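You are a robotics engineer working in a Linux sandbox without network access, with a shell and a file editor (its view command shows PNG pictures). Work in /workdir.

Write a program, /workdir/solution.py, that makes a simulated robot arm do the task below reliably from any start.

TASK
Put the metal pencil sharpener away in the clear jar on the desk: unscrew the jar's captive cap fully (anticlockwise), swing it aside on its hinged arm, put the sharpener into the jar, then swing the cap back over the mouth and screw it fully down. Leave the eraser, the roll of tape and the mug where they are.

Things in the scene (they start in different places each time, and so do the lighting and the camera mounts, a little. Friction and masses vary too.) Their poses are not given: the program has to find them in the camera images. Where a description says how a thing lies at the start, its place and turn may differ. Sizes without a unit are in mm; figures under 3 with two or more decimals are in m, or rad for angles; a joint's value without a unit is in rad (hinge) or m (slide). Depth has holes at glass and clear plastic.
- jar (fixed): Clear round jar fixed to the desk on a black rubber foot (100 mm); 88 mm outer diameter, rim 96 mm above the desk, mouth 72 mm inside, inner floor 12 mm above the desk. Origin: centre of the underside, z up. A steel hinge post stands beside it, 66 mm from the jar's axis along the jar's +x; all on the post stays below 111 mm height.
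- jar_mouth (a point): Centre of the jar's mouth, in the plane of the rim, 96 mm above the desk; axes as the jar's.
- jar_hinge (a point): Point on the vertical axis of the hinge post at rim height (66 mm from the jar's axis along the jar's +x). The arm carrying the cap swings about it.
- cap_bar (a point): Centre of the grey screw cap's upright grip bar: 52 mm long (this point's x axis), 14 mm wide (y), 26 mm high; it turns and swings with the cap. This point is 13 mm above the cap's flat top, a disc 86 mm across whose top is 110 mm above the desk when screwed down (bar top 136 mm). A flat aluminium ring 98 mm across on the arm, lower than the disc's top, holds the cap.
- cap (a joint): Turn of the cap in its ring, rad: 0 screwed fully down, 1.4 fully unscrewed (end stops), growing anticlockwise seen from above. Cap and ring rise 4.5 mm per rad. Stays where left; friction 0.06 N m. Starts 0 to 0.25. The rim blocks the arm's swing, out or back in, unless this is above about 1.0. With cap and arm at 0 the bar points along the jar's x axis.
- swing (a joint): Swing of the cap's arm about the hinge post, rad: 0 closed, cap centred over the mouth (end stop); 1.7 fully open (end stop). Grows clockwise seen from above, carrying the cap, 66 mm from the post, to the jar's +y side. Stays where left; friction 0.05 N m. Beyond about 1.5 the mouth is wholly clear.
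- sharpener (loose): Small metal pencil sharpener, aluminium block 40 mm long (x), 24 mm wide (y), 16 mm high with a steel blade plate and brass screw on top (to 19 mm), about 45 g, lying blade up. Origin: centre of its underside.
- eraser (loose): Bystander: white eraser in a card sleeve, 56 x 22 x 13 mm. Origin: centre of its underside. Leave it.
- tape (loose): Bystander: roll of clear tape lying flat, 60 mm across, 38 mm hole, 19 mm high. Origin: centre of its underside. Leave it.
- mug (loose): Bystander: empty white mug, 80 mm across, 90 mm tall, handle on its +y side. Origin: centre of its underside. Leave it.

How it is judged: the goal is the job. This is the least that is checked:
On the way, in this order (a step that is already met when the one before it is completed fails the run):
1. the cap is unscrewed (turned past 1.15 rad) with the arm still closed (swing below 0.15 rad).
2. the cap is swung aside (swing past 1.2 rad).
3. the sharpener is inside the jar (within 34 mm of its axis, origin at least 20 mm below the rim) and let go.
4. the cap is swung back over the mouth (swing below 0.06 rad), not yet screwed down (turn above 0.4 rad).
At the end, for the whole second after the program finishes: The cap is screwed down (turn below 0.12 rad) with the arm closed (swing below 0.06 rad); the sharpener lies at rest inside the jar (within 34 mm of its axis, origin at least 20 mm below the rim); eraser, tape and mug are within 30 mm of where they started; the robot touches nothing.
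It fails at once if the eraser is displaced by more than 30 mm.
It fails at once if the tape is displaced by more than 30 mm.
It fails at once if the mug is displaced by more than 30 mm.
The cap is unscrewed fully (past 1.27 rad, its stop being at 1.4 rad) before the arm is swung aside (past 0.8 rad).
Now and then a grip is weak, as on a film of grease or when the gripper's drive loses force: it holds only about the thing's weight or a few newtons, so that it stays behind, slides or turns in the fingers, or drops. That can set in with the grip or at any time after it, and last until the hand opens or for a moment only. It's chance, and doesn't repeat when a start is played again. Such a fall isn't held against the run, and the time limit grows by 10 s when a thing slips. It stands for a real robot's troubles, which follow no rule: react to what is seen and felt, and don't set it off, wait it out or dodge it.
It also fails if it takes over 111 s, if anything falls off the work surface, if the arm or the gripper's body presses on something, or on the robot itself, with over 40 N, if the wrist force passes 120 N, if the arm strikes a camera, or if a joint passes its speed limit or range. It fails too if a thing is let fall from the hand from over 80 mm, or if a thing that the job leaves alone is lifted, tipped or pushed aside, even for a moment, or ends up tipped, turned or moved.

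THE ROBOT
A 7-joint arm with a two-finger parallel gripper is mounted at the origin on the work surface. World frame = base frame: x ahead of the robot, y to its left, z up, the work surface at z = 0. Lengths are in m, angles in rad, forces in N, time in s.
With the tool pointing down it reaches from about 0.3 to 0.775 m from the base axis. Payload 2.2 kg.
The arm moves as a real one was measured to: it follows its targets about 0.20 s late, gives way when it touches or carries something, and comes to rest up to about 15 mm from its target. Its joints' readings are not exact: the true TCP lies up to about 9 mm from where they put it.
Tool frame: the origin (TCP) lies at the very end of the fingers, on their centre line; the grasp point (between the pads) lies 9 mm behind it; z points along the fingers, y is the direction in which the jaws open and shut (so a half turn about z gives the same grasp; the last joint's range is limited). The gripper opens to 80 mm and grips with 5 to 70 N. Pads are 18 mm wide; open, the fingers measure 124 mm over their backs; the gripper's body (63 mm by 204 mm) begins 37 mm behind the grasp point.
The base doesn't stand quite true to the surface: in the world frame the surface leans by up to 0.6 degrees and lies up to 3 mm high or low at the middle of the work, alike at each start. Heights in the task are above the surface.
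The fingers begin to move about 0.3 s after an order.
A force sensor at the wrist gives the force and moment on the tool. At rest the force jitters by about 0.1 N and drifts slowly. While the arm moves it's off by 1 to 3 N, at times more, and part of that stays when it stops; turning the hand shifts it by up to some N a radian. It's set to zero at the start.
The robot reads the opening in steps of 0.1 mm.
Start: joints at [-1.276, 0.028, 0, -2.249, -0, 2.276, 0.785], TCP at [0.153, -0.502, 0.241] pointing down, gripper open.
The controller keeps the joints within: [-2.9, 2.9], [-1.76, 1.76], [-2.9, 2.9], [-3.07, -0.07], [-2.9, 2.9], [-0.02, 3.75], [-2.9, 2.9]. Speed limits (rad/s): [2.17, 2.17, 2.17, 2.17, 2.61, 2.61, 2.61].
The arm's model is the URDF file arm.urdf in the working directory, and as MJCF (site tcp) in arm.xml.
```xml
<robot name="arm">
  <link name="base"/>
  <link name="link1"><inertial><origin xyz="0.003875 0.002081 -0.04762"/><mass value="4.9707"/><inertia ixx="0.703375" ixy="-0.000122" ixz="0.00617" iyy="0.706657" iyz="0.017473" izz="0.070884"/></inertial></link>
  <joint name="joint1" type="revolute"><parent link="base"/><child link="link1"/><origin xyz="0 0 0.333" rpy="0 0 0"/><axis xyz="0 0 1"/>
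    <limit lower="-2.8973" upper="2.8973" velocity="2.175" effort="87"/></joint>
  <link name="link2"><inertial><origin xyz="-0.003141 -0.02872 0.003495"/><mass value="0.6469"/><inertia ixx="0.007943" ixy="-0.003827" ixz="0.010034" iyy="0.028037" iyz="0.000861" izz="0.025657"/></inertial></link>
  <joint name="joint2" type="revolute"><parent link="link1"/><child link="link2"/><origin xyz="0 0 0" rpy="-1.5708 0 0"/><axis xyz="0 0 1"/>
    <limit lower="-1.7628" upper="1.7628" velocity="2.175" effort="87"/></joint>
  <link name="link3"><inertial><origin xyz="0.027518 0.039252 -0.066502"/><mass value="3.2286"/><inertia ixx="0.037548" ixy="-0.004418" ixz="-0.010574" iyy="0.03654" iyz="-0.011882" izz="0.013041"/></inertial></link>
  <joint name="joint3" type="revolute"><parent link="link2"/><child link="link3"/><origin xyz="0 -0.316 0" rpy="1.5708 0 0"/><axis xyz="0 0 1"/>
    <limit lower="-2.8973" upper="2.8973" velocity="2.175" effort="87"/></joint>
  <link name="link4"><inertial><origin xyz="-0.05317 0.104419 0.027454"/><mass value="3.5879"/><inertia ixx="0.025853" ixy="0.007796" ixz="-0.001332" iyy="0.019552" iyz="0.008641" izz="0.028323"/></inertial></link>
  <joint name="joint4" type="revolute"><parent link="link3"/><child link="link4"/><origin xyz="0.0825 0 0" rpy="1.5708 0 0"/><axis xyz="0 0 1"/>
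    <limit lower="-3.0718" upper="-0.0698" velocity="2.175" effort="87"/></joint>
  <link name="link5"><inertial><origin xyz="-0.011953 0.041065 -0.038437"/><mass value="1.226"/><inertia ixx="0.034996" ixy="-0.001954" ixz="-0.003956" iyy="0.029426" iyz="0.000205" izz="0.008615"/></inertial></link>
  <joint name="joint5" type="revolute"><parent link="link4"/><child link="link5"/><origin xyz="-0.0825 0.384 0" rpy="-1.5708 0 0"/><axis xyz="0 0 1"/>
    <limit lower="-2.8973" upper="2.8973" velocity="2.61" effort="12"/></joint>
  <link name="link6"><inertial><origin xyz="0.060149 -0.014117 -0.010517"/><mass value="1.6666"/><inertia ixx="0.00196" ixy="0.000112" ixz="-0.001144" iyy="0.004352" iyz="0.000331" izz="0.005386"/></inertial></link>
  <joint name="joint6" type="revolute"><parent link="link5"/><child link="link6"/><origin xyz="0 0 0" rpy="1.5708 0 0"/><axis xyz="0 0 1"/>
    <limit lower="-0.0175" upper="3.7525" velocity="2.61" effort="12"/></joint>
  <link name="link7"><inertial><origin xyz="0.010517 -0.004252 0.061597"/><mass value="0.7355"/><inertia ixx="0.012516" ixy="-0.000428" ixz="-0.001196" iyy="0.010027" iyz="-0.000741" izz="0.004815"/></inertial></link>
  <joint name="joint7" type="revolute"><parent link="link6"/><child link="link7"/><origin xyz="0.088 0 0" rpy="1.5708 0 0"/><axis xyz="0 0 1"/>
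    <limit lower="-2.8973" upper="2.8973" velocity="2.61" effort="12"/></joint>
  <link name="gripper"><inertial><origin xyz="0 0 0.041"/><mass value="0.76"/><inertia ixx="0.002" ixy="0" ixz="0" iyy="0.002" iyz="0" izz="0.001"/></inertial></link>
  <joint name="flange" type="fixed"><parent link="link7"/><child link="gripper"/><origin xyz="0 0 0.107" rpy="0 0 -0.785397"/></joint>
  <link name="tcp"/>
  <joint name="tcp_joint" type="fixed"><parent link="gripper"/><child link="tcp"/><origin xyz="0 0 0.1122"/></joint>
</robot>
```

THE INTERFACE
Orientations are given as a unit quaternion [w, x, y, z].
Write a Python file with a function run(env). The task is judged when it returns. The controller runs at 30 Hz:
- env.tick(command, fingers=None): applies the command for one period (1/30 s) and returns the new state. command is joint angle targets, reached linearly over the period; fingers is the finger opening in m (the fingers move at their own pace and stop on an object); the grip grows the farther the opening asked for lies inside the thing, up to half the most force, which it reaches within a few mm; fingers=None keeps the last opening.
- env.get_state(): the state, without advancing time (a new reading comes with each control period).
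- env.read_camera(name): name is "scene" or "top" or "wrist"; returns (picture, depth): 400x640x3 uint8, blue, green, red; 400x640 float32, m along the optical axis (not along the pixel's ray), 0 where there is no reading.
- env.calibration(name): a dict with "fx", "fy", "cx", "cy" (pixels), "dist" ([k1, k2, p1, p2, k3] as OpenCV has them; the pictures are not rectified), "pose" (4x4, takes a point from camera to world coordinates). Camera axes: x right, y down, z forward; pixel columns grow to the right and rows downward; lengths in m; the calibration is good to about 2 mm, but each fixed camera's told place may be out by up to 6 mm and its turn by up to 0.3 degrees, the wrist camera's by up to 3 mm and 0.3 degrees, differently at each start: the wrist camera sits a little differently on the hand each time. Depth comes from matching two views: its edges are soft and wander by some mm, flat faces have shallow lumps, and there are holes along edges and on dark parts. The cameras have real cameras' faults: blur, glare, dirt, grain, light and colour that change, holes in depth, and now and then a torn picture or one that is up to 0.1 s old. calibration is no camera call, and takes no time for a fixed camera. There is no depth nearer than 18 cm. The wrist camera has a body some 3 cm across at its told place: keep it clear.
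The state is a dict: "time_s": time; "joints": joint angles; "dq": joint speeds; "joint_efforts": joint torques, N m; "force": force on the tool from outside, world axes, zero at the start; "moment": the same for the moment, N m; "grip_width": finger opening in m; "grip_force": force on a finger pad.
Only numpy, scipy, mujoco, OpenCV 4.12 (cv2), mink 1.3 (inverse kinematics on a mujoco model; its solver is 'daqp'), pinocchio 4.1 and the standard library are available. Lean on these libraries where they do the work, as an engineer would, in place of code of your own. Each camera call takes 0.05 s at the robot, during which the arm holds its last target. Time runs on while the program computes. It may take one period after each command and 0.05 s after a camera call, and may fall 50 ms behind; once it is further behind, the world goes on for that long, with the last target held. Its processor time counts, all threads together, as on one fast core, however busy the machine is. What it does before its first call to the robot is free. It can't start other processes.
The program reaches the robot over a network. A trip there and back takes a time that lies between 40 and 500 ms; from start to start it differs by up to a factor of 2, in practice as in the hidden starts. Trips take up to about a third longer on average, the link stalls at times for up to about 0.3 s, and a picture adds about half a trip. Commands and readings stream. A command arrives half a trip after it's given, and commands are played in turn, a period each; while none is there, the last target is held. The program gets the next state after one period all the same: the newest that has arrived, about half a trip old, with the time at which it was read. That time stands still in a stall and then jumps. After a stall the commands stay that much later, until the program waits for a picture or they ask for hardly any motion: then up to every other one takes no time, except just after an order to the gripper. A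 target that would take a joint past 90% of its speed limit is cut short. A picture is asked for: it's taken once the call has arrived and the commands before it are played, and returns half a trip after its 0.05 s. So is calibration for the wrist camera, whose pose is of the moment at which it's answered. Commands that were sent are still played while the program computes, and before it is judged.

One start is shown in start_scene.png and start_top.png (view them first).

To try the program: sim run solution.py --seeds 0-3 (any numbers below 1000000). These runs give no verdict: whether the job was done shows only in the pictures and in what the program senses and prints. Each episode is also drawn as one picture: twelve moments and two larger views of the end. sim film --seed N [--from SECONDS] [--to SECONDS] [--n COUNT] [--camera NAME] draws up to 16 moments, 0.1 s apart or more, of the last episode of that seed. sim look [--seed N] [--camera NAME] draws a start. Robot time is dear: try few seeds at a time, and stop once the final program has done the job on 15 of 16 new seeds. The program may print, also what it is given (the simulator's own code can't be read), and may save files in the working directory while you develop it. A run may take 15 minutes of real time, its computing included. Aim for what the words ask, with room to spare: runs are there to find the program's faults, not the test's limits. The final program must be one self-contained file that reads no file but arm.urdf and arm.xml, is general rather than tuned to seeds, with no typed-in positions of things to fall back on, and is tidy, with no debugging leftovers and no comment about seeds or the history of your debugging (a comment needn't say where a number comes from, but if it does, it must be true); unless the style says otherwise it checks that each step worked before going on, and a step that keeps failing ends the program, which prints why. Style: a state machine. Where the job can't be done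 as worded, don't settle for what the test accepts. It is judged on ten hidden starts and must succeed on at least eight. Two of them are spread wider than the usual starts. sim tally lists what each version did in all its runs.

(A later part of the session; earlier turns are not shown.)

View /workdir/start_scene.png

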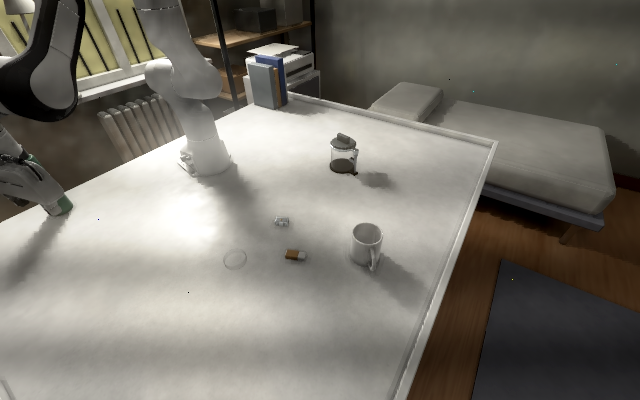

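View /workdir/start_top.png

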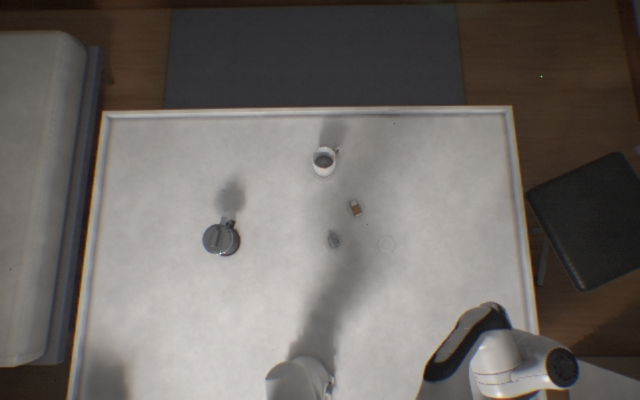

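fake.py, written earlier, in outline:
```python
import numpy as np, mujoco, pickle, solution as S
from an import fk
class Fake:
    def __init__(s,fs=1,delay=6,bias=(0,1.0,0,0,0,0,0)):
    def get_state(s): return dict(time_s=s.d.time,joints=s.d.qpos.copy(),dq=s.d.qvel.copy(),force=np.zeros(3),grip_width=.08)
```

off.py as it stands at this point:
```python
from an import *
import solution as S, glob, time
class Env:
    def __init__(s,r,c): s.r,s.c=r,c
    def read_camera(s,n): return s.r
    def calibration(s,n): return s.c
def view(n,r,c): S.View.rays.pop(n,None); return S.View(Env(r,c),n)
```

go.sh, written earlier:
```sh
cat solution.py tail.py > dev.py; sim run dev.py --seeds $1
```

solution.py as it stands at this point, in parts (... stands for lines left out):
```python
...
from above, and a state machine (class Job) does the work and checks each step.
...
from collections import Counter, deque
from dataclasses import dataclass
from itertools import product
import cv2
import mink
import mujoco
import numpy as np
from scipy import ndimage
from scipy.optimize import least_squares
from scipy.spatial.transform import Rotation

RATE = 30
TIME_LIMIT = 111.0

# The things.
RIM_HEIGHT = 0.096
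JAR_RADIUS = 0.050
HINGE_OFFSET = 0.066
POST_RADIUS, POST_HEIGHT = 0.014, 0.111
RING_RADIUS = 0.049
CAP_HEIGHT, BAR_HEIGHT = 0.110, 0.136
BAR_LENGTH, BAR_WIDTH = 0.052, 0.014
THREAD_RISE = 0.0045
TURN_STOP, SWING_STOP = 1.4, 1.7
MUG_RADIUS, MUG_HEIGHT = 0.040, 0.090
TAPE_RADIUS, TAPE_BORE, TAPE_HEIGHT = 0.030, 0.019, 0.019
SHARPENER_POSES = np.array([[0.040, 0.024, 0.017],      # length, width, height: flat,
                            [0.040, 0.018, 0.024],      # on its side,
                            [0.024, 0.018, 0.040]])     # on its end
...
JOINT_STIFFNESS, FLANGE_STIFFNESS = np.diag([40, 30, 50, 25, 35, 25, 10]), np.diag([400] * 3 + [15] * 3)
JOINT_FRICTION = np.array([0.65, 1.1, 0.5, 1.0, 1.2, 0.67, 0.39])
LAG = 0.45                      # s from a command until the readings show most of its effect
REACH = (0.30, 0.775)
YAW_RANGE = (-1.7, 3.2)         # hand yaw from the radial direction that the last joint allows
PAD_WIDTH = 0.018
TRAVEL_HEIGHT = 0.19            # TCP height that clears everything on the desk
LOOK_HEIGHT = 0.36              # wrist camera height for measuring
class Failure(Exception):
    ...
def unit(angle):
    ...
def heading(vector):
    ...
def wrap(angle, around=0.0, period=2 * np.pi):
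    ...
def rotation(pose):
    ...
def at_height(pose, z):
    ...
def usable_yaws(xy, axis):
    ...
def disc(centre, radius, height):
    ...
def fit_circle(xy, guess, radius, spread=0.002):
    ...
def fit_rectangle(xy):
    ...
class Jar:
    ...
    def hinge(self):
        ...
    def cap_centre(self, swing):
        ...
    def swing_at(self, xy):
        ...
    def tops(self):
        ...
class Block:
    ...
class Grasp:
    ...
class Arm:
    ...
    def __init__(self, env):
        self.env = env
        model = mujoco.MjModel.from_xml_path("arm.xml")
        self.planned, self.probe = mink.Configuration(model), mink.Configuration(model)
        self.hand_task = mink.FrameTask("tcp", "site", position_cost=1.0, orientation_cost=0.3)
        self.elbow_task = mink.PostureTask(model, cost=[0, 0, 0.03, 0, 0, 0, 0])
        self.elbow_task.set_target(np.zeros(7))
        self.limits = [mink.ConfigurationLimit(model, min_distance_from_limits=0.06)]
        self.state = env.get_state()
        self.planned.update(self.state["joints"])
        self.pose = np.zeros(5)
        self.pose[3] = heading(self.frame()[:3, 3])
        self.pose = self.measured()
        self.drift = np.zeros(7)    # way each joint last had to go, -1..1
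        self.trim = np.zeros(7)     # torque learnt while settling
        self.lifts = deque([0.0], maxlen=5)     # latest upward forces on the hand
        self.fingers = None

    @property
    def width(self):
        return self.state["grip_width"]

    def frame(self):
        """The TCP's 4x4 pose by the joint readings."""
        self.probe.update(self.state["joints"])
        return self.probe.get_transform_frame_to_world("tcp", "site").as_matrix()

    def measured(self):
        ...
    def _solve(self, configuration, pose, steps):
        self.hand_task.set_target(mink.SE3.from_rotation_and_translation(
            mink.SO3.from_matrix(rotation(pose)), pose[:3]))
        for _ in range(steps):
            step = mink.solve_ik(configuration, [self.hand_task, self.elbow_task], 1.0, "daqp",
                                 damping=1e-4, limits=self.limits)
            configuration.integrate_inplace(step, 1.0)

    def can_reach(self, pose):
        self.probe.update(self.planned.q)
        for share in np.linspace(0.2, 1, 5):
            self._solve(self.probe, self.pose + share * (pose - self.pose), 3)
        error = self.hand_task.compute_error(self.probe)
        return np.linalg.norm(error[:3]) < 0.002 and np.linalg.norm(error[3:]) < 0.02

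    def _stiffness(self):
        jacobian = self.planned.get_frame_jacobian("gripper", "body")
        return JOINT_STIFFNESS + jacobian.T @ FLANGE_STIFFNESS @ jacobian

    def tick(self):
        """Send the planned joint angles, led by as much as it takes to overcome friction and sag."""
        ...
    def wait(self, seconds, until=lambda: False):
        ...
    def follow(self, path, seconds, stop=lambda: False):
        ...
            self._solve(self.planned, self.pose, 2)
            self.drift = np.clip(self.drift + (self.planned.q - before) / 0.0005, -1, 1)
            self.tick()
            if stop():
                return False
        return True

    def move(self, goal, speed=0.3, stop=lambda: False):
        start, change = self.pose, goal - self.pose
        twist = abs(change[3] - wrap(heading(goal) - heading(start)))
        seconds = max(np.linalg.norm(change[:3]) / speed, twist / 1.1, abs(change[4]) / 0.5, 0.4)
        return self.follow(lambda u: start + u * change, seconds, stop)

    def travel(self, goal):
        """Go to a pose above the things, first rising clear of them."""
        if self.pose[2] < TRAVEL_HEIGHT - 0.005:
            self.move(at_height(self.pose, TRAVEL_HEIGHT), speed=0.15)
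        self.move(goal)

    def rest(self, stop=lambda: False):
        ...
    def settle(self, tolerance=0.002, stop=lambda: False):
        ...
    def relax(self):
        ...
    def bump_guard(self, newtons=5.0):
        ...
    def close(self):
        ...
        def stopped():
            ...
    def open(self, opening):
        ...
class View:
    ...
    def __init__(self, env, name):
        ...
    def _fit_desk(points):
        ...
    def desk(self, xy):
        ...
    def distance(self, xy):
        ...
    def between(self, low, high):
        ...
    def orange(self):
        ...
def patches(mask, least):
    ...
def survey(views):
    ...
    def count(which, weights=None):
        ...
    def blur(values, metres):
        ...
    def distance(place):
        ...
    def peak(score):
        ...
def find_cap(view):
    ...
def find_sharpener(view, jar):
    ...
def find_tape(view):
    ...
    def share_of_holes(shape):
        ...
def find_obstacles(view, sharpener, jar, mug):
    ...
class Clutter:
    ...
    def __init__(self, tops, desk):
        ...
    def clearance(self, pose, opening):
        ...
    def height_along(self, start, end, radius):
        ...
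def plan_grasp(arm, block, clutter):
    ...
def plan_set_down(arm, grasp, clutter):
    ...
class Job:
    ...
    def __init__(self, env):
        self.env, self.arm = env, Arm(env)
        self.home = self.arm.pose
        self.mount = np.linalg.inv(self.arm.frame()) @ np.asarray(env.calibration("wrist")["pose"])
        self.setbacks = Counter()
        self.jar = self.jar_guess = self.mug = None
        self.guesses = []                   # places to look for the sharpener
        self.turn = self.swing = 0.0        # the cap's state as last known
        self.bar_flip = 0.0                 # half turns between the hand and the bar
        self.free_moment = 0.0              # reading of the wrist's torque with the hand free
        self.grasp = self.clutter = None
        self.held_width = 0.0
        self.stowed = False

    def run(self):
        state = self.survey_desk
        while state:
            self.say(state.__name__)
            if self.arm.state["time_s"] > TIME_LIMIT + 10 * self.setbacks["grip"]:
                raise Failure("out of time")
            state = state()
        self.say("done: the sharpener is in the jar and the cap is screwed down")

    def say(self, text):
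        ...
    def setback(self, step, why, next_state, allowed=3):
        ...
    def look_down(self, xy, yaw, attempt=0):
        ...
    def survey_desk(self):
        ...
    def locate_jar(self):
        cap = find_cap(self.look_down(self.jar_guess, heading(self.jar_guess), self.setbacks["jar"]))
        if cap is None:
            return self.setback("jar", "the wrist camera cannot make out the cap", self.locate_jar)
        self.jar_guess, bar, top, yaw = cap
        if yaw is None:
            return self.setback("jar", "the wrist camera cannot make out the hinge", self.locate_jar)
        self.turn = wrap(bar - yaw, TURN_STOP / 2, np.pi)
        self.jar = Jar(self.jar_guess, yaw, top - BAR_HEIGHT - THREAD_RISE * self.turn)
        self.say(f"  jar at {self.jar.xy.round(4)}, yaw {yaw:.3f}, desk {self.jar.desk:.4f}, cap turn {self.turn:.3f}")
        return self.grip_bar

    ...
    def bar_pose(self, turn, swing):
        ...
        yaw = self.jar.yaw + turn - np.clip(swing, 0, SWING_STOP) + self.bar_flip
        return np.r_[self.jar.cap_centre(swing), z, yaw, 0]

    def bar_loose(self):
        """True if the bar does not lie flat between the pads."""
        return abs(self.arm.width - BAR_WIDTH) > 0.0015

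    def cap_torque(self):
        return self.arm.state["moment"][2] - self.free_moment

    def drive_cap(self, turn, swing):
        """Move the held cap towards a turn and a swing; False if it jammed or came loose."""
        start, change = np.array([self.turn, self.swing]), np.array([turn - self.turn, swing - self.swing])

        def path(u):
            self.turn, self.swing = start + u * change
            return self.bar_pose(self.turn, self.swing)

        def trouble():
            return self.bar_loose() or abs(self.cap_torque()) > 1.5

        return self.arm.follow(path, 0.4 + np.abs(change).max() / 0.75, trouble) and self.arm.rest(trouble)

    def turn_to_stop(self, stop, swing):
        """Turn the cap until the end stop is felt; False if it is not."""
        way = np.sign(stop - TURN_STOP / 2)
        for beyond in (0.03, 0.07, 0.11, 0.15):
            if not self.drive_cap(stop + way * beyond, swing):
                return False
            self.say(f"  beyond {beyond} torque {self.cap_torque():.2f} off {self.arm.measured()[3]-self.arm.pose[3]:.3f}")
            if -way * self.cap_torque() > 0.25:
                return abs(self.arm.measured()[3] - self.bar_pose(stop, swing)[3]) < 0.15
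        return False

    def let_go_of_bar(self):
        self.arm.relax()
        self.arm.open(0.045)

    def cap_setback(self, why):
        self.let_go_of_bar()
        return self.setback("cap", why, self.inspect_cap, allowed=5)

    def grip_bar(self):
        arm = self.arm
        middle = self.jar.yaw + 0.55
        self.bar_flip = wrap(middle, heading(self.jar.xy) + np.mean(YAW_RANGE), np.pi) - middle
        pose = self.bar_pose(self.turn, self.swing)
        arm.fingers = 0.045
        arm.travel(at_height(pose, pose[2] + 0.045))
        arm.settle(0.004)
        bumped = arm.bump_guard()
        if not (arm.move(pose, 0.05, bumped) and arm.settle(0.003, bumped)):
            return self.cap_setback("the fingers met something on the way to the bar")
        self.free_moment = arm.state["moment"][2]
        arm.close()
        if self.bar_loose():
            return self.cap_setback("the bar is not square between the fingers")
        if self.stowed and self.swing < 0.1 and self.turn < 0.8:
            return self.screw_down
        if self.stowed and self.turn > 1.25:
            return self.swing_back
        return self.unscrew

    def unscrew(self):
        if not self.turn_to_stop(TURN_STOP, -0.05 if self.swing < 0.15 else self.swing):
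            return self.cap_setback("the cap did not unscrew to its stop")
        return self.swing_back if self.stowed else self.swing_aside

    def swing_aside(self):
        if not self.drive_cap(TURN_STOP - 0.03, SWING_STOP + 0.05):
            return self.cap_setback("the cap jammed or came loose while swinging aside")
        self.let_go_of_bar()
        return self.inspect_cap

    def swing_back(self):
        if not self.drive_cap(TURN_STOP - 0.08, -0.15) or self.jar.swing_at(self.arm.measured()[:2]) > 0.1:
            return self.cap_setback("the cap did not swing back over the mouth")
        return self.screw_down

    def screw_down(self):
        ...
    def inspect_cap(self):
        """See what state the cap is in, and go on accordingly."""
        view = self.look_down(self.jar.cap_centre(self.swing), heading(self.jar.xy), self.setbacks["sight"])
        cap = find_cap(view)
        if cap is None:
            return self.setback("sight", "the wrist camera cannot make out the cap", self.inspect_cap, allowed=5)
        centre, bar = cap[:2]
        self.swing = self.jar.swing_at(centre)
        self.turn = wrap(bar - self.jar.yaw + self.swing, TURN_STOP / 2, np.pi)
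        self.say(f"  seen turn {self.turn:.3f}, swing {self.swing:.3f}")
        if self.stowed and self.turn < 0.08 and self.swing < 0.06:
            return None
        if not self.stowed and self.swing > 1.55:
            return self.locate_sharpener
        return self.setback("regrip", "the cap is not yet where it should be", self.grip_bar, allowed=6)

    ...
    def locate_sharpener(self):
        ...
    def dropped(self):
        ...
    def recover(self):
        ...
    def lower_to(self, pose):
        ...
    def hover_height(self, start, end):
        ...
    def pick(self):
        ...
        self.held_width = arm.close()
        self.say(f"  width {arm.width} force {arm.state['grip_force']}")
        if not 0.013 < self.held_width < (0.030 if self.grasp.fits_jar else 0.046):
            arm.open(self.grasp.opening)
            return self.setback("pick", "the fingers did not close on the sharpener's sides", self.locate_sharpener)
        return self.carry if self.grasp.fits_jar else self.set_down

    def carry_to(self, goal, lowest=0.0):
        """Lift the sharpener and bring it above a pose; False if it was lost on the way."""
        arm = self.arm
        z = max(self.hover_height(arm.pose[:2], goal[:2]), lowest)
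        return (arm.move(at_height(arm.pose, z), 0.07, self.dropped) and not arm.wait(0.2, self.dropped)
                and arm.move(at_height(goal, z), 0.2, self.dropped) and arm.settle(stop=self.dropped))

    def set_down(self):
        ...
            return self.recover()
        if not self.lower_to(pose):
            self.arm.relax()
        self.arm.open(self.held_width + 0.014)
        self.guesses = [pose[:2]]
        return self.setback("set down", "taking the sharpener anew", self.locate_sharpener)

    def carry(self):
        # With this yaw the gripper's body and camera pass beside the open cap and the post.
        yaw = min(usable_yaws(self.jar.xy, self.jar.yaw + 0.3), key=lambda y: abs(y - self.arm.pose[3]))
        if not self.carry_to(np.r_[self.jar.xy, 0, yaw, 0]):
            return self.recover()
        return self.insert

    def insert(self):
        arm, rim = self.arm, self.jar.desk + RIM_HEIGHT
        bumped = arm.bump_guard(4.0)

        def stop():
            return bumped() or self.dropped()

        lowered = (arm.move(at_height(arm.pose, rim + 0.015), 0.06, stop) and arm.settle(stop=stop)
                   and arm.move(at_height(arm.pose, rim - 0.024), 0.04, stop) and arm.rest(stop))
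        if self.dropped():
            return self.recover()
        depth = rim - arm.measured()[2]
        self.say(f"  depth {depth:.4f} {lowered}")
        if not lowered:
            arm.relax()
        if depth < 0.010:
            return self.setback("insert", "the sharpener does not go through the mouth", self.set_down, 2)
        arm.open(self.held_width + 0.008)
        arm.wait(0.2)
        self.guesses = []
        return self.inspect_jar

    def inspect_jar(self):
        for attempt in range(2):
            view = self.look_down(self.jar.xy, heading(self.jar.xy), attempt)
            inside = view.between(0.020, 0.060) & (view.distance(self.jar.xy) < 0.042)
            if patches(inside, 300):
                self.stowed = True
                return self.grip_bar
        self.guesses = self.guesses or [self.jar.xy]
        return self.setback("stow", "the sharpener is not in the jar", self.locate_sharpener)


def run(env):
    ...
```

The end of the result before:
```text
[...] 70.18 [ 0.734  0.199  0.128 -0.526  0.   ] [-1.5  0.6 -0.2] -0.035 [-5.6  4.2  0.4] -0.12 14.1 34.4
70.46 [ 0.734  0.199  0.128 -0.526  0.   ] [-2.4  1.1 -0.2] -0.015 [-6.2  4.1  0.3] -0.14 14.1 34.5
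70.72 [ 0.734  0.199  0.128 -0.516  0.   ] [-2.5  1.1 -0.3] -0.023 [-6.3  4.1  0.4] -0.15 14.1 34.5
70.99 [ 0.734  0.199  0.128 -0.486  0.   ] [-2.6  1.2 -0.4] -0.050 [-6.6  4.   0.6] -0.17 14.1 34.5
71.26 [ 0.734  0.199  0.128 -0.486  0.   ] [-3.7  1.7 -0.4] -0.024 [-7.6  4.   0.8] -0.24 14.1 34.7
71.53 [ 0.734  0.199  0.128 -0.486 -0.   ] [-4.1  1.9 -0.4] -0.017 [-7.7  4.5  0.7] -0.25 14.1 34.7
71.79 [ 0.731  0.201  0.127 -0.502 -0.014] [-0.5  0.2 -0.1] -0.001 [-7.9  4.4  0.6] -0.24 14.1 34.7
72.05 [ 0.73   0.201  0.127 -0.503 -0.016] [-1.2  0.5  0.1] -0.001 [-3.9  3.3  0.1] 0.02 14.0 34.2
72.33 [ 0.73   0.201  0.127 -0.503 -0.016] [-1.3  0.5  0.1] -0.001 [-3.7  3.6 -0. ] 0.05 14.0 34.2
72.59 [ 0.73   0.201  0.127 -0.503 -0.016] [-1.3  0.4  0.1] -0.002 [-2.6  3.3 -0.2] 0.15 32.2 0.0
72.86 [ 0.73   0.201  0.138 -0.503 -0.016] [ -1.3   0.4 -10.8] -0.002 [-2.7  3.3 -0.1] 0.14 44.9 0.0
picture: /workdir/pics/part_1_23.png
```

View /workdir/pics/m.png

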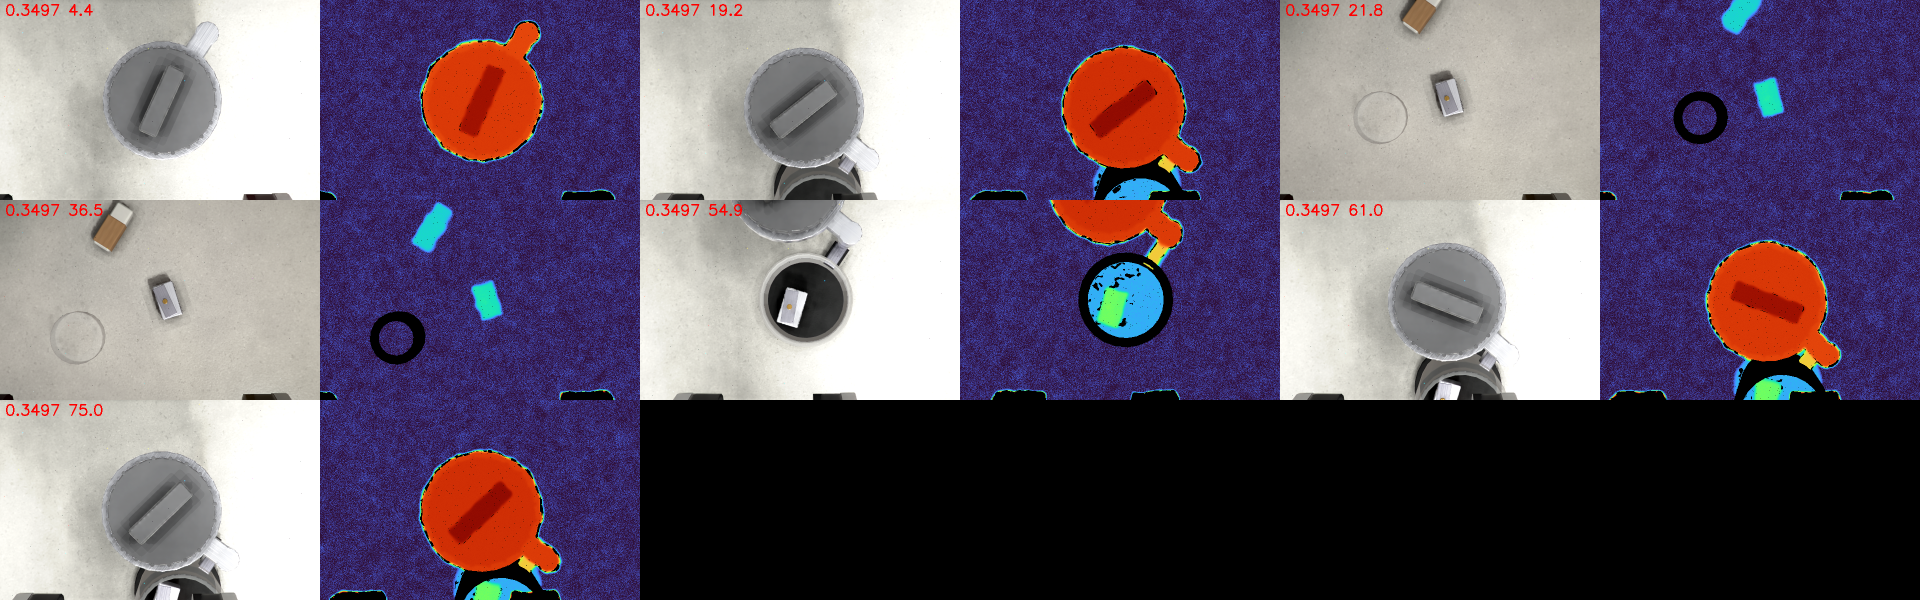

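```bash
cd /workdir; python - <<'E'
s=open('solution.py').read()
a=s.index("    def can_reach"); b=s.index("    def _stiffness")
s=s[:a]+'''    def _rehearse(self, pose):
        """The joint angles that a straight move to a pose would end in."""
        self.probe.update(self.planned.q)
        for share in np.linspace(0.25, 1, 4):
            self._solve(self.probe, self.pose + share * (pose - self.pose), 3)
        return self.probe.q

    def can_reach(self, pose):
        self._rehearse(pose)
        error = self.hand_task.compute_error(self.probe)
        return np.linalg.norm(error[:3]) < 0.002 and np.linalg.norm(error[3:]) < 0.02

'''+s[b:]
a=s.index("    def move(self"); b=s.index("    def travel(")
s=s[:a]+'''    def move(self, goal, speed=0.3, stop=lambda: False):
        """Move in a straight line, slowly enough for the joints to keep in step."""
        start, change = self.pose, goal - self.pose
        turns = np.abs(self._rehearse(goal) - self.planned.q)
        seconds = max(np.linalg.norm(change[:3]) / speed, CA * np.sqrt(turns[1:6].max()), turns.max() / 1.0, 0.4)
        return self.follow(lambda u: start + u * change, seconds, stop)

'''+s[b:]
s=s.replace("RATE = 30","RATE = 30\nCA=2.0")
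open('solution.py','w').write(s)
E
cat > dev_path.py <<'E'
from fake import *
import time
D0=np.diag([4,6,5,5,3,2,1]);DX=np.diag([37]*3+[2]*3)
def mk(DF,MF):
    class A(S.Arm):
        prev=None;v=np.zeros(7)
        def tick(s):
            q=s.planned.q; v=np.zeros(7) if s.prev is None else (q-s.prev)*30; s.prev=q; acc=(v-s.v)*30; s.v=v
            J=s.planned.get_frame_jacobian("gripper","body"); K=s._stiffness()
            lead=np.linalg.solve(K,s.trim+.95*S.JOINT_FRICTION*s.drift+DF*(D0+J.T@DX@J)@v+MF*s.planned.get_inertia_matrix()@acc)-DF*TA*v
            s.state=s.env.tick(q+lead,None)
    return A
for CA,DF,MF,TA in [(0,0,0,0),(1.6,0,0,0),(2,0,0,0),(2.4,0,0,0),(0,1,0,.12),(1.6,1,0,.12),(2,1,0,.12),(0,1,1,0),(1.6,1,1,0),(1.6,1,.5,.1),(2,1,.5,.1)]:
    S.CA=CA; f=Fake(delay=7); a=mk(DF,MF)(f); out=[];vm=0
    for g,sp in [([.602,.166,.249,.25,.337],.3),([.732,.2,.172,-.648,0],.3),([.732,.2,.127,-.648,0],.05),([.732,.2,.19,-.648,0],.15),([.69,.2,.25,.25,.337],.3),([.42,-.2,.25,-.4,.337],.3),([.47,-.22,.19,1.9,.5],.3),([.47,-.22,.01,1.9,.5],.1),([.47,-.22,.157,1.9,.5],.07),([.64,.16,.157,0,0],.2)]:
        g=np.array(g);p0=a.pose[:3];n=len(f.tr);t=f.d.time;a.move(g,sp);a.rest();t=f.d.time-t
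        P=np.array([fk(q)[:3,3] for q in f.tr[n:]]);d=g[:3]-p0;u=np.clip((P-p0)@d/(d@d),0,1);out.append("%2.0f/%.1f"%(np.linalg.norm(P-p0-u[:,None]*d,axis=1).max()*1e3,t))
    print(CA,DF,MF,TA,*out,"T %.1f"%f.d.time,"v %.2f"%(abs(np.diff(f.tr,axis=0))*30/[2.17,2.17,2.17,2.17,2.61,2.61,2.61]).max())
E
python dev_path.py
```

```text
0 0 0 0 13/3.2 11/1.7  6/1.4  8/0.9 16/1.5 19/2.1  5/3.0  5/2.3  5/2.6  9/3.3 T 21.8 v 0.95
1.6 0 0 0 13/3.2  6/2.1  6/1.4  6/1.0 13/1.7 19/2.1  5/3.0  5/2.3  5/2.6  9/3.3 T 22.6 v 0.95
2 0 0 0 13/3.2  4/2.4  6/1.4  6/1.1 10/2.0 16/2.4  5/3.0  5/2.3  5/2.6  9/3.3 T 23.7 v 0.95
2.4 0 0 0 13/3.2  4/2.8  6/1.4  6/1.3  9/2.3 14/2.8  5/3.0  5/2.3  5/2.6  9/3.3 T 24.9 v 0.95
0 1 0 0.12  5/3.2 12/1.6  6/1.4  8/0.9  6/1.5  4/2.1  4/3.0  5/2.3  5/2.6  5/3.3 T 21.7 v 0.95
1.6 1 0 0.12  5/3.2  6/2.1  6/1.4  6/1.0  5/1.7  4/2.1  4/3.0  5/2.3  5/2.6  5/3.3 T 22.6 v 0.95
2 1 0 0.12  5/3.2  4/2.4  6/1.4  6/1.1  4/2.0  4/2.4  4/3.0  5/2.3  5/2.6  5/3.3 T 23.7 v 0.95
0 1 1 0  4/3.2  6/1.4  4/1.4  5/0.9  3/1.3  4/2.1  3/3.0  3/2.3  3/2.6  4/3.3 T 21.4 v 0.98
1.6 1 1 0  4/3.2  4/2.0  4/1.4  4/1.0  2/1.7  4/2.1  3/3.0  3/2.3  3/2.6  4/3.3 T 22.5 v 0.98
1.6 1 0.5 0.1  8/3.2  4/2.0  4/1.4  4/1.0  4/1.7  6/2.1  3/3.0  4/2.3  4/2.6  6/3.3 T 22.5 v 0.94
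2 1 0.5 0.1  8/3.2  3/2.4  4/1.4  4/1.1  3/2.0  5/2.4  4/3.0  4/2.3  4/2.6  6/3.3 T 23.7 v 0.94
```

```bash
cd /workdir; python - <<'E'
s=open('solution.py').read()
s=s.replace("RATE = 30\nCA=2.0","RATE = 30")
a=s.index("    def _rehearse"); b=s.index("    def can_reach")
s=s[:a]+'''    def _rehearse(self, pose):
        """The joint angles at even steps along a straight move to a pose."""
        self.probe.update(self.planned.q)
        angles = [self.probe.q]
        for share in np.linspace(0, 1, 7)[1:]:
            self._solve(self.probe, self.pose + share * (pose - self.pose), 3)
            angles.append(self.probe.q)
        return np.array(angles)

'''+s[b:]
s=s.replace('''        turns = np.abs(self._rehearse(goal) - self.planned.q)
        seconds = max(np.linalg.norm(change[:3]) / speed, CA * np.sqrt(turns[1:6].max()), turns.max() / 1.0, 0.4)
''','''        steps = np.abs(np.diff(self._rehearse(goal), axis=0))
        seconds = max(0.4, np.linalg.norm(change[:3]) / speed,
                      len(steps) * (steps / JOINT_PACE).max(),          # joint speed
                      2.0 * np.sqrt(steps.sum(axis=0)[1:6].max()))      # joint acceleration
''')
s=s.replace("LAG = ","JOINT_PACE = np.array([0.8] * 4 + [1.0] * 3)     # rad/s on average; the peak is 1.9 times that\nLAG = ")
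a=s.index("    def cap_torque"); b=s.index("    def let_go_of_bar")
s=s[:a]+'''    def drive_cap(self, turn, swing):
        """Move the held cap towards a turn and a swing; False if it jammed or came loose."""
        start, change = np.array([self.turn, self.swing]), np.array([turn - self.turn, swing - self.swing])
        free = self.arm.twist

        def path(u):
            self.turn, self.swing = start + u * change
            return self.bar_pose(self.turn, self.swing)

        def trouble():
            return self.bar_loose() or abs(self.arm.twist - free) > 1.5

        return self.arm.follow(path, 0.3 + np.abs(change).max() / 0.7, trouble) and self.arm.rest(trouble)

    def turn_to_stop(self, stop, swing):
        """Turn the cap until its end stop is felt; False if it is not felt where it should be."""
        way = np.sign(stop - TURN_STOP / 2)
        if not self.drive_cap(stop - way * 0.06, swing):
            return False
        free = self.arm.twist
        for beyond in (0.05, 0.10, 0.15, 0.20):
            if not self.drive_cap(stop + way * beyond, swing):
                return False
            self.say(f"  beyond {beyond} torque {self.arm.twist-free:.2f} off {self.arm.measured()[3]-self.arm.pose[3]:.3f}")
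            if way * (free - self.arm.twist) > 0.15:
                return way * (self.arm.measured()[3] - self.bar_pose(stop, swing)[3]) > -0.06
        return False

'''+s[b:]
s=s.replace('''    def frame(self):''','''    @property
    def twist(self):
        """Torque on the hand about the vertical."""
        return self.state["moment"][2]

    def frame(self):''')
s=s.replace("        self.free_moment = 0.0              # reading of the wrist's torque with the hand free\n","").replace('        self.free_moment = arm.state["moment"][2]\n',"")
s=s.replace('''        if self.stowed and self.swing < 0.1 and self.turn < 0.8:
            return self.screw_down
        if self.stowed and self.turn > 1.25:
            return self.swing_back
        return self.unscrew
''','''        if self.stowed:
            return self.screw_down if self.swing < 0.1 and self.turn < 0.8 else self.swing_back
        return self.unscrew if self.swing < 0.15 else self.swing_aside

    def raise_cap(self):
        """Make sure that the cap is high enough to pass over the rim."""
        return self.turn > TURN_STOP - 0.12 or self.drive_cap(TURN_STOP - 0.05, self.swing)
''')
s=s.replace('''self.turn_to_stop(TURN_STOP, -0.05 if self.swing < 0.15 else self.swing):
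            return self.cap_setback("the cap did not unscrew to its stop")
        return self.swing_back if self.stowed else self.swing_aside
''','''self.turn_to_stop(TURN_STOP, -0.05):
            return self.cap_setback("the cap did not unscrew to its stop")
        return self.swing_aside
''')
s=s.replace("if not self.drive_cap(TURN_STOP - 0.03, SWING_STOP + 0.05):","if not (self.raise_cap() and self.drive_cap(TURN_STOP - 0.01, SWING_STOP + 0.05)):")
s=s.replace('''        if not self.drive_cap(TURN_STOP - 0.08, -0.15) or self.jar.swing_at(self.arm.measured()[:2]) > 0.1:
''','''        driven = self.raise_cap() and self.drive_cap(TURN_STOP - 0.08, -0.15)
        if not driven or self.jar.swing_at(self.arm.measured()[:2]) > 0.1:
''')
s=s.replace("at_height(pose, pose[2] + 0.045)","at_height(pose, pose[2] + 0.055)")
open('solution.py','w').write(s)
s=open('dev_path.py').read()
import re
s=re.sub(r"for CA,DF,MF,TA in .*:","for CA,DF,MF,TA in [(0,0,0,0)]:",s); open('dev_path.py','w').write(s)
E
python dev_path.py; cat > q.sh <<'E'
sh go.sh $1 | grep -v -E "s  (survey_desk|locate_jar|grip_bar|unscrew|swing_|inspect_|screw_down|insert|carry|pick|locate_sh)|drawn|printed" | sed 's/np.float64//g; s/array//g; s/\([0-9]\.[0-9]\{4\}\)[0-9]*/\1/g; s/(forces smoothed.*limit)//'
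E
sh q.sh 23; sh q.sh 25-28
```

```text
0 0 0 0 13/3.2  4/2.4  6/1.4  6/1.1 10/2.0 16/2.4  3/4.6  5/2.3  5/2.6  7/4.3 T 26.3 v 0.71
seed 23: ran (63.41 s, 0.32 s of it while the program computed)
  peaks : {'wrist_N': 5.73, 'joint_speed': 0.63}
       4.1 s    jar at [0.6403 0.1634], yaw -0.345, desk 0.0028, cap turn 0.164
      13.6 s    beyond 0.05 torque -0.37 off -0.020
      21.0 s    seen turn 1.422, swing 1.717
      24.0 s    Block(xy=([ 0.4681 , -0.2243]), axis=(2.9632), length=0.0398, width=0.0237, height=(0.0173), desk=(-0.0004)) Grasp(pose=([ 0.4681 , -0.2243,  0.0035 , -0.1783,  0.        ]), opening=0.0417, fits_jar=True)
      31.7 s    width 0.0236 force 34.9638
      40.5 s    depth 0.0241 True
      56.7 s    beyond 0.05 torque 0.34 off 0.021
      61.5 s    seen turn -0.000, swing -0.005
      61.5 s  done: the sharpener is in the jar and the cap is screwed down
    key 0.3497
1 run
seed 25: ran (63.49 s, 0.42 s of it while the program computed)
  peaks : {'wrist_N': 5.13, 'joint_speed': 0.68}
       4.0 s    jar at [0.4264 0.1011], yaw -0.104, desk 0.0013, cap turn -0.002
      13.7 s    beyond 0.05 torque -0.11 off -0.012
      14.6 s    beyond 0.1 torque -0.47 off -0.027
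      21.7 s    seen turn 1.345, swing 1.702
      24.1 s    Block(xy=([ 0.4477, -0.2381]), axis=(1.2366), length=0.0406, width=0.0244, height=(0.0170), desk=(-0.0007)) Grasp(pose=([ 0.4477, -0.2381,  0.0032, -1.9049,  0.        ]), opening=0.0424, fits_jar=True)
      32.2 s    width 0.0237 force 34.8973
      40.8 s    depth 0.0245 True
      56.7 s    beyond 0.05 torque 0.20 off 0.016
      61.5 s    seen turn 0.020, swing 0.007
      61.5 s  done: the sharpener is in the jar and the cap is screwed down
    key 0.3345
seed 26: ran (62.25 s, 0.39 s of it while the program computed)
  peaks : {'wrist_N': 4.64, 'joint_speed': 0.68}
       4.0 s    jar at [0.5511 0.1187], yaw 0.201, desk 0.0010, cap turn 0.207
      13.4 s    beyond 0.05 torque -0.23 off -0.014
      20.6 s    seen turn 1.409, swing 1.712
      23.3 s    Block(xy=([ 0.4596, -0.1257]), axis=(0.4558), length=0.0397, width=0.0247, height=(0.0171), desk=(-0.0006)) Grasp(pose=([ 0.4596, -0.1257,  0.0033,  0.4558,  0.        ]), opening=0.0427, fits_jar=True)
      31.3 s    width 0.0237 force 34.4107
      39.3 s    depth 0.0242 True
      55.5 s    beyond 0.05 torque 0.24 off 0.019
      60.2 s    seen turn -0.006, swing 0.004
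      60.2 s  done: the sharpener is in the jar and the cap is screwed down
    key 0.3635
seed 27: ran (59.64 s, 0.38 s of it while the program computed)
  peaks : {'wrist_N': 5.66, 'joint_speed': 0.67}
       3.6 s    jar at [0.5201 0.0494], yaw -0.142, desk -0.0001, cap turn 0.238
      12.9 s    beyond 0.05 torque -0.40 off -0.019
      20.2 s    seen turn 1.453, swing 1.724
      22.2 s    Block(xy=([ 0.5547, -0.1799]), axis=(2.8675), length=0.0384, width=0.0257, height=(0.0170), desk=(-0.0010)) Grasp(pose=([ 0.5547, -0.1799,  0.0029, -0.2740,  0.        ]), opening=0.0437, fits_jar=True)
      29.4 s    width 0.0237 force 34.9583
      37.3 s    depth 0.0243 True
      53.0 s    beyond 0.05 torque 0.24 off 0.022
      57.7 s    seen turn 0.041, swing 0.005
      57.7 s  done: the sharpener is in the jar and the cap is screwed down
    key 0.3379
seed 28: ran (62.62 s, 0.28 s of it while the program computed)
  peaks : {'wrist_N': 5.9, 'joint_speed': 0.69}
       3.6 s    jar at [0.5074 0.0844], yaw -0.417, desk -0.0011, cap turn 0.031
      13.1 s    beyond 0.05 torque 0.00 off -0.007
      13.9 s    beyond 0.1 torque -0.33 off -0.019
      21.1 s    seen turn 1.337, swing 1.703
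      23.2 s    Block(xy=([ 0.5297, -0.1021]), axis=(0.1754), length=0.0416, width=0.0263, height=(0.0171), desk=(-0.0026)) Grasp(pose=([ 0.5297, -0.1021,  0.0013,  0.1754,  0.        ]), opening=0.0443, fits_jar=True)
      30.8 s    width 0.0237 force 34.9992
      40.4 s    depth 0.0240 True
      56.0 s    beyond 0.05 torque 0.19 off 0.015
      60.8 s    seen turn 0.017, swing 0.005
      60.8 s  done: the sharpener is in the jar and the cap is screwed down
    key 0.3586
4 run
```

```bash
cd /workdir; cat > ang.py <<'E'
from off import *
import os
R=[]
for fn in sorted(glob.glob('data/r_*'),key=os.path.getmtime):
    log,pics,jar=pickle.load(open(fn,'rb')); 
    if len(pics)<7: continue
    J=S.Jar(**jar); t=np.array([l[2]['time_s'] for l in log]); W=np.array([l[2]['grip_width'] for l in log]); F=np.array([l[2]['grip_force'] for l in log])
    held=(abs(W-.014)<.001)&(F>20); yaw=np.array([S.heading(fk(l[2]['joints'])[:,0]) for l in log]); M=np.array([l[2]['moment'][2] for l in log])
    out=[];cs=[];tabs=[]
    for p in (pics[2],pics[3],pics[-1]):
        v=view(*p[:3]); c=S.find_cap(v); cs.append(c[0]);tabs.append(c[3])
        k=np.where(held&(t<p[3]))[0]
        if len(k):
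            bar=S.patches(v.between(.127,.156),600)[0]; top=np.median(v.height[bar])
            e=[c[1]]
            for th in (.004,.013):
                mk=S.ndimage.binary_fill_holes(S.ndimage.binary_closing((v.height>top-th)&(v.distance(c[0])<.035),iterations=2)); d=v.directions[mk]; xy=d[:,:2]/d[:,2:]
                e.append(S.heading(np.linalg.eigh(np.cov(xy.T))[1][:,1]))
            out+=[S.wrap(x-yaw[k[-1]],0,np.pi) for x in e]
    psi=S.wrap(S.heading(cs[1]-cs[0])-(np.pi-1.7)/2)
    k=np.where(held&(t<pics[3][3]))[0]; i=k[np.argmax(S.wrap(yaw[k],psi+.7))]
    k=np.where(held&(t>pics[-2][3]))[0]; k=k[-130:]; j=k[np.argmin(S.wrap(yaw[k],psi))]
    r=out+[J.yaw-psi,tabs[2]-psi if tabs[2] else np.nan,yaw[i]-psi,M[i]-M[i-40],yaw[j]-psi,yaw[k[-1]]-psi,np.linalg.norm(cs[1]-cs[0])*10]; R.append(r); print(fn[7:13],np.round(r,3))
print(np.nanmedian(R,0).round(3),np.nanstd(R,0).round(3),sep='\n')
E
python ang.py
```

```text
0.3269 [-0.015 -0.002 -0.004 -0.007 -0.01  -0.007  0.013  0.004  1.465 -0.605  0.016  0.016  0.973]
0.3443 [-0.    -0.004 -0.007 -0.002 -0.013 -0.013  0.01   0.002  1.457 -0.353 -0.005 -0.001  0.971]
0.3373 [-0.008  0.019  0.017  0.005  0.004  0.001  0.012 -0.034  1.43  -0.252 -0.04  -0.035  0.975]
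0.3339 [ 0.014  0.004  0.006  0.004 -0.009 -0.007  0.013 -0.004  1.432 -0.209 -0.001  0.     0.974]
0.3587 [ 0.002 -0.004 -0.002 -0.008 -0.007 -0.007  0.006  0.001  1.427 -0.182 -0.046  0.014  0.975]
0.3313 [-0.013 -0.012 -0.01  -0.004 -0.012 -0.013  0.006  0.007  1.427 -0.178 -0.046  0.012  0.971]
0.3593 [-0.013 -0.019 -0.016  0.002  0.003  0.003  0.007  0.002  1.461 -0.307 -0.044  0.015  0.973]
0.3489 [-0.021 -0.015 -0.013  0.007  0.004  0.002  0.014  0.003  1.469 -0.248 -0.043  0.016  0.967]
0.3368 [-0.006 -0.012 -0.01  -0.017 -0.01  -0.012  0.008 -0.006  1.452 -0.326 -0.011  0.011  0.974]
0.3497 [-0.008  0.002  0.001 -0.006 -0.008 -0.006  0.017  0.019  1.447 -0.378 -0.014  0.027  0.99 ]
0.3635 [ 0.009 -0.     0.003 -0.022 -0.017 -0.013  0.016  0.012  1.453 -0.24  -0.016  0.028  0.985]
0.3379 [ 0.025  0.012  0.016  0.025  0.005  0.003  0.026  0.022  1.457 -0.392 -0.004  0.036  0.986]
0.3586 [-0.067 -0.043 -0.046  0.002  0.007  0.005  0.011  0.009  1.493 -0.334 -0.025  0.021  0.982]
0.3345 [-0.045 -0.036 -0.035  0.005 -0.    -0.001  0.017  0.007  1.491 -0.43  -0.018  0.024  0.975]
[-0.008 -0.004 -0.006  0.    -0.007 -0.006  0.012  0.003  1.455 -0.317 -0.017  0.015  0.974]
[0.022 0.016 0.017 0.011 0.008 0.006 0.005 0.013 0.02  0.111 0.019 0.016 0.006]
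```

```bash
cd /workdir; python - <<'E'
import re
s=open('solution.py').read()
def rep(a,b):
    global s
    assert a in s,a
    s=s.replace(a,b)
s=re.sub(r'.*self\.say\(f"  (beyond|\{block\}|width|depth).*\n','',s)
rep("TIME_LIMIT = 111.0\n","")
rep('''            if self.arm.state["time_s"] > TIME_LIMIT + 10 * self.setbacks["grip"]:
                raise Failure("out of time")
''','')
rep('''        self.planned, self.probe =''','''        model.jnt_range[3, 1] = -0.55       # keeps the elbow from straightening
        self.planned, self.probe =''')
rep('''        if cap is None:
            return self.setback("sight"''','''        if cap is None:
            top = view.xy[view.between(CAP_HEIGHT, 0.15) & (view.distance(self.jar.hinge) < 0.12)]
            self.swing = np.clip(self.jar.swing_at(top.mean(axis=0)), 0, SWING_STOP) if len(top) else SWING_STOP / 2
            return self.setback("sight"''')
a=s.index("    def carry(self)"); b=s.index("    def inspect_jar")
s=s[:a]+'''    def carry(self):
        # With this yaw the gripper's body and camera pass beside the open cap and the post.
        yaw = min(usable_yaws(self.jar.xy, self.jar.yaw + 0.3), key=lambda y: abs(y - self.arm.pose[3]))
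        shift = (0, 0.004, -0.004)[self.setbacks["insert"] % 3] * unit(yaw + np.pi / 2)
        if not self.carry_to(np.r_[self.jar.xy + shift, 0, yaw, 0]):
            return self.recover()
        return self.insert

    def insert(self):
        """Lower the sharpener as far into the mouth as the fingers fit, and let it go."""
        arm, rim = self.arm, self.jar.desk + RIM_HEIGHT
        bumped = arm.bump_guard(4.0)

        def stop():
            return bumped() or self.dropped()

        lowered = (arm.move(at_height(arm.pose, rim + 0.015), 0.06, stop) and arm.settle(stop=stop)
                   and arm.move(at_height(arm.pose, rim - 0.024), 0.04, stop) and arm.rest(stop))
        if self.dropped():
            return self.recover()
        if not lowered:
            arm.relax()
        if arm.measured()[2] > rim - 0.012:
            retry = self.set_down if self.setbacks["insert"] == 2 else self.carry
            return self.setback("insert", "the sharpener does not go through the mouth", retry, allowed=5)
        arm.open(arm.width + 0.008)
        arm.wait(0.2)
        self.guesses = [self.jar.xy]
        return self.inspect_jar

'''+s[b:]
rep("        self.guesses = self.guesses or [self.jar.xy]\n","")
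rep('''    def carry_to(self, goal, lowest=0.0):''','''    def carry_to(self, goal):''')
rep("z = max(self.hover_height(arm.pose[:2], goal[:2]), lowest)","z = self.hover_height(arm.pose[:2], goal[:2])")
rep('''return self.setback("regrip", "the cap is not yet where it should be", self.grip_bar, allowed=6)''','''return self.setback("regrip", "the cap is not yet where it should be", self.grip_bar, allowed=5)''')
rep("  seen turn {self.turn:.3f}, swing {self.swing:.3f}","  cap turn {self.turn:.2f}, swing {self.swing:.2f}")
rep("  jar at {self.jar.xy.round(4)}, yaw {yaw:.3f}, desk {self.jar.desk:.4f}, cap turn {self.turn:.3f}","  jar at {self.jar.xy.round(3)}, yaw {yaw:.2f}, cap turn {self.turn:.2f}")
open('solution.py','w').write(s)
E
sed -i 's/MAXSET=4/MAXSET=9/' tail.py
mk(){ cat solution.py tail.py > dev2.py; cat >> dev2.py <<E
_t=_Rec.tick; _st=dict(drop=0,bar=0,on=0)
def _tick(s,c,f=None):
    j=s.job; a=j.arm
    if j.jar is not None and f==0.0:
        if not _st['drop'] and j.held_width and a.pose[2]>.1 and not j.stowed and np.linalg.norm(a.pose[:2]-j.jar.xy)<$1: _st['drop']=1
        if _st['drop']==1:
            _st['on']+=1
            if _st['on']>4: _st['drop']=2
            f=0.04
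        if not _st['bar'] and $2: _st['bar']=1
        if _st['bar']==1: f=0.075 if $3 else 0.02
    elif _st['bar']==1: _st['bar']=2
    return _t(s,c,f)
_Rec.tick=_tick
E
}
mk 0.16 "not j.stowed and j.swing>0.4" 1; sim run dev2.py --seeds 2
mk 0.27 "j.stowed and j.turn<0.9" 0; sim run dev2.py --seeds 3
```

```text
seed 2: ran (89.68 s, 0.46 s of it while the program computed)
  peaks (forces smoothed over 0.04 s; joint_speed as a share of its limit): {'wrist_N': 5.8, 'joint_speed': 0.69}
  printed:
       0.0 s  survey_desk
       0.0 s  locate_jar
       4.0 s    jar at [0.551 0.168], yaw -0.36, cap turn 0.17
       4.0 s  grip_bar
       9.9 s  unscrew
      13.3 s  swing_aside
      15.6 s    the cap jammed or came loose while swinging aside
      15.6 s  inspect_cap
      18.1 s    cap turn 1.40, swing 0.46
      18.1 s    the cap is not yet where it should be
      18.1 s  grip_bar
      22.9 s  swing_aside
      26.7 s  inspect_cap
      29.4 s    cap turn 1.45, swing 1.72
      29.4 s  locate_sharpener
      31.7 s  pick
      38.8 s  carry
      43.5 s    the sharpener slipped from the fingers
      43.5 s  inspect_jar
      47.9 s    the sharpener is not in the jar
      47.9 s  locate_sharpener
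      50.1 s  locate_sharpener
      51.7 s  pick
      59.7 s  carry
      63.8 s  insert
      67.9 s  inspect_jar
      70.7 s  grip_bar
      76.1 s  swing_back
      79.5 s  screw_down
      85.1 s  inspect_cap
      87.7 s    cap turn -0.02, swing 0.00
      87.7 s  done: the sharpener is in the jar and the cap is screwed down
    key 0.3383
seed 2 drawn, picture: /workdir/pics/film_32_2.png
1 run
seed 3: ran (93.35 s, 0.48 s of it while the program computed)
  peaks (forces smoothed over 0.04 s; joint_speed as a share of its limit): {'wrist_N': 5.92, 'joint_speed': 0.68}
  printed:
       0.0 s  survey_desk
       0.0 s  locate_jar
       3.8 s    jar at [0.557 0.13 ], yaw 0.09, cap turn -0.01
       3.8 s  grip_bar
       9.8 s  unscrew
      13.5 s  swing_aside
      18.0 s  inspect_cap
      20.6 s    cap turn 1.41, swing 1.72
      20.6 s  locate_sharpener
      23.4 s  pick
      31.2 s  carry
      36.1 s    the sharpener slipped from the fingers
      36.1 s  inspect_jar
      40.5 s    the sharpener is not in the jar
      40.5 s  locate_sharpener
      42.8 s  locate_sharpener
      44.2 s  pick
      52.8 s  carry
      57.8 s  insert
      62.4 s  inspect_jar
      65.2 s  grip_bar
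      70.5 s  swing_back
      74.0 s  screw_down
      76.5 s    the cap did not screw down to its stop
      76.5 s  inspect_cap
      79.1 s    cap turn 0.66, swing -0.00
      79.1 s    the cap is not yet where it should be
      79.1 s  grip_bar
      84.1 s  screw_down
      88.8 s  inspect_cap
      91.4 s    cap turn 0.03, swing 0.00
      91.4 s  done: the sharpener is in the jar and the cap is screwed down
    key 0.3514
seed 3 drawn, picture: /workdir/pics/film_33_3.png
1 run
```

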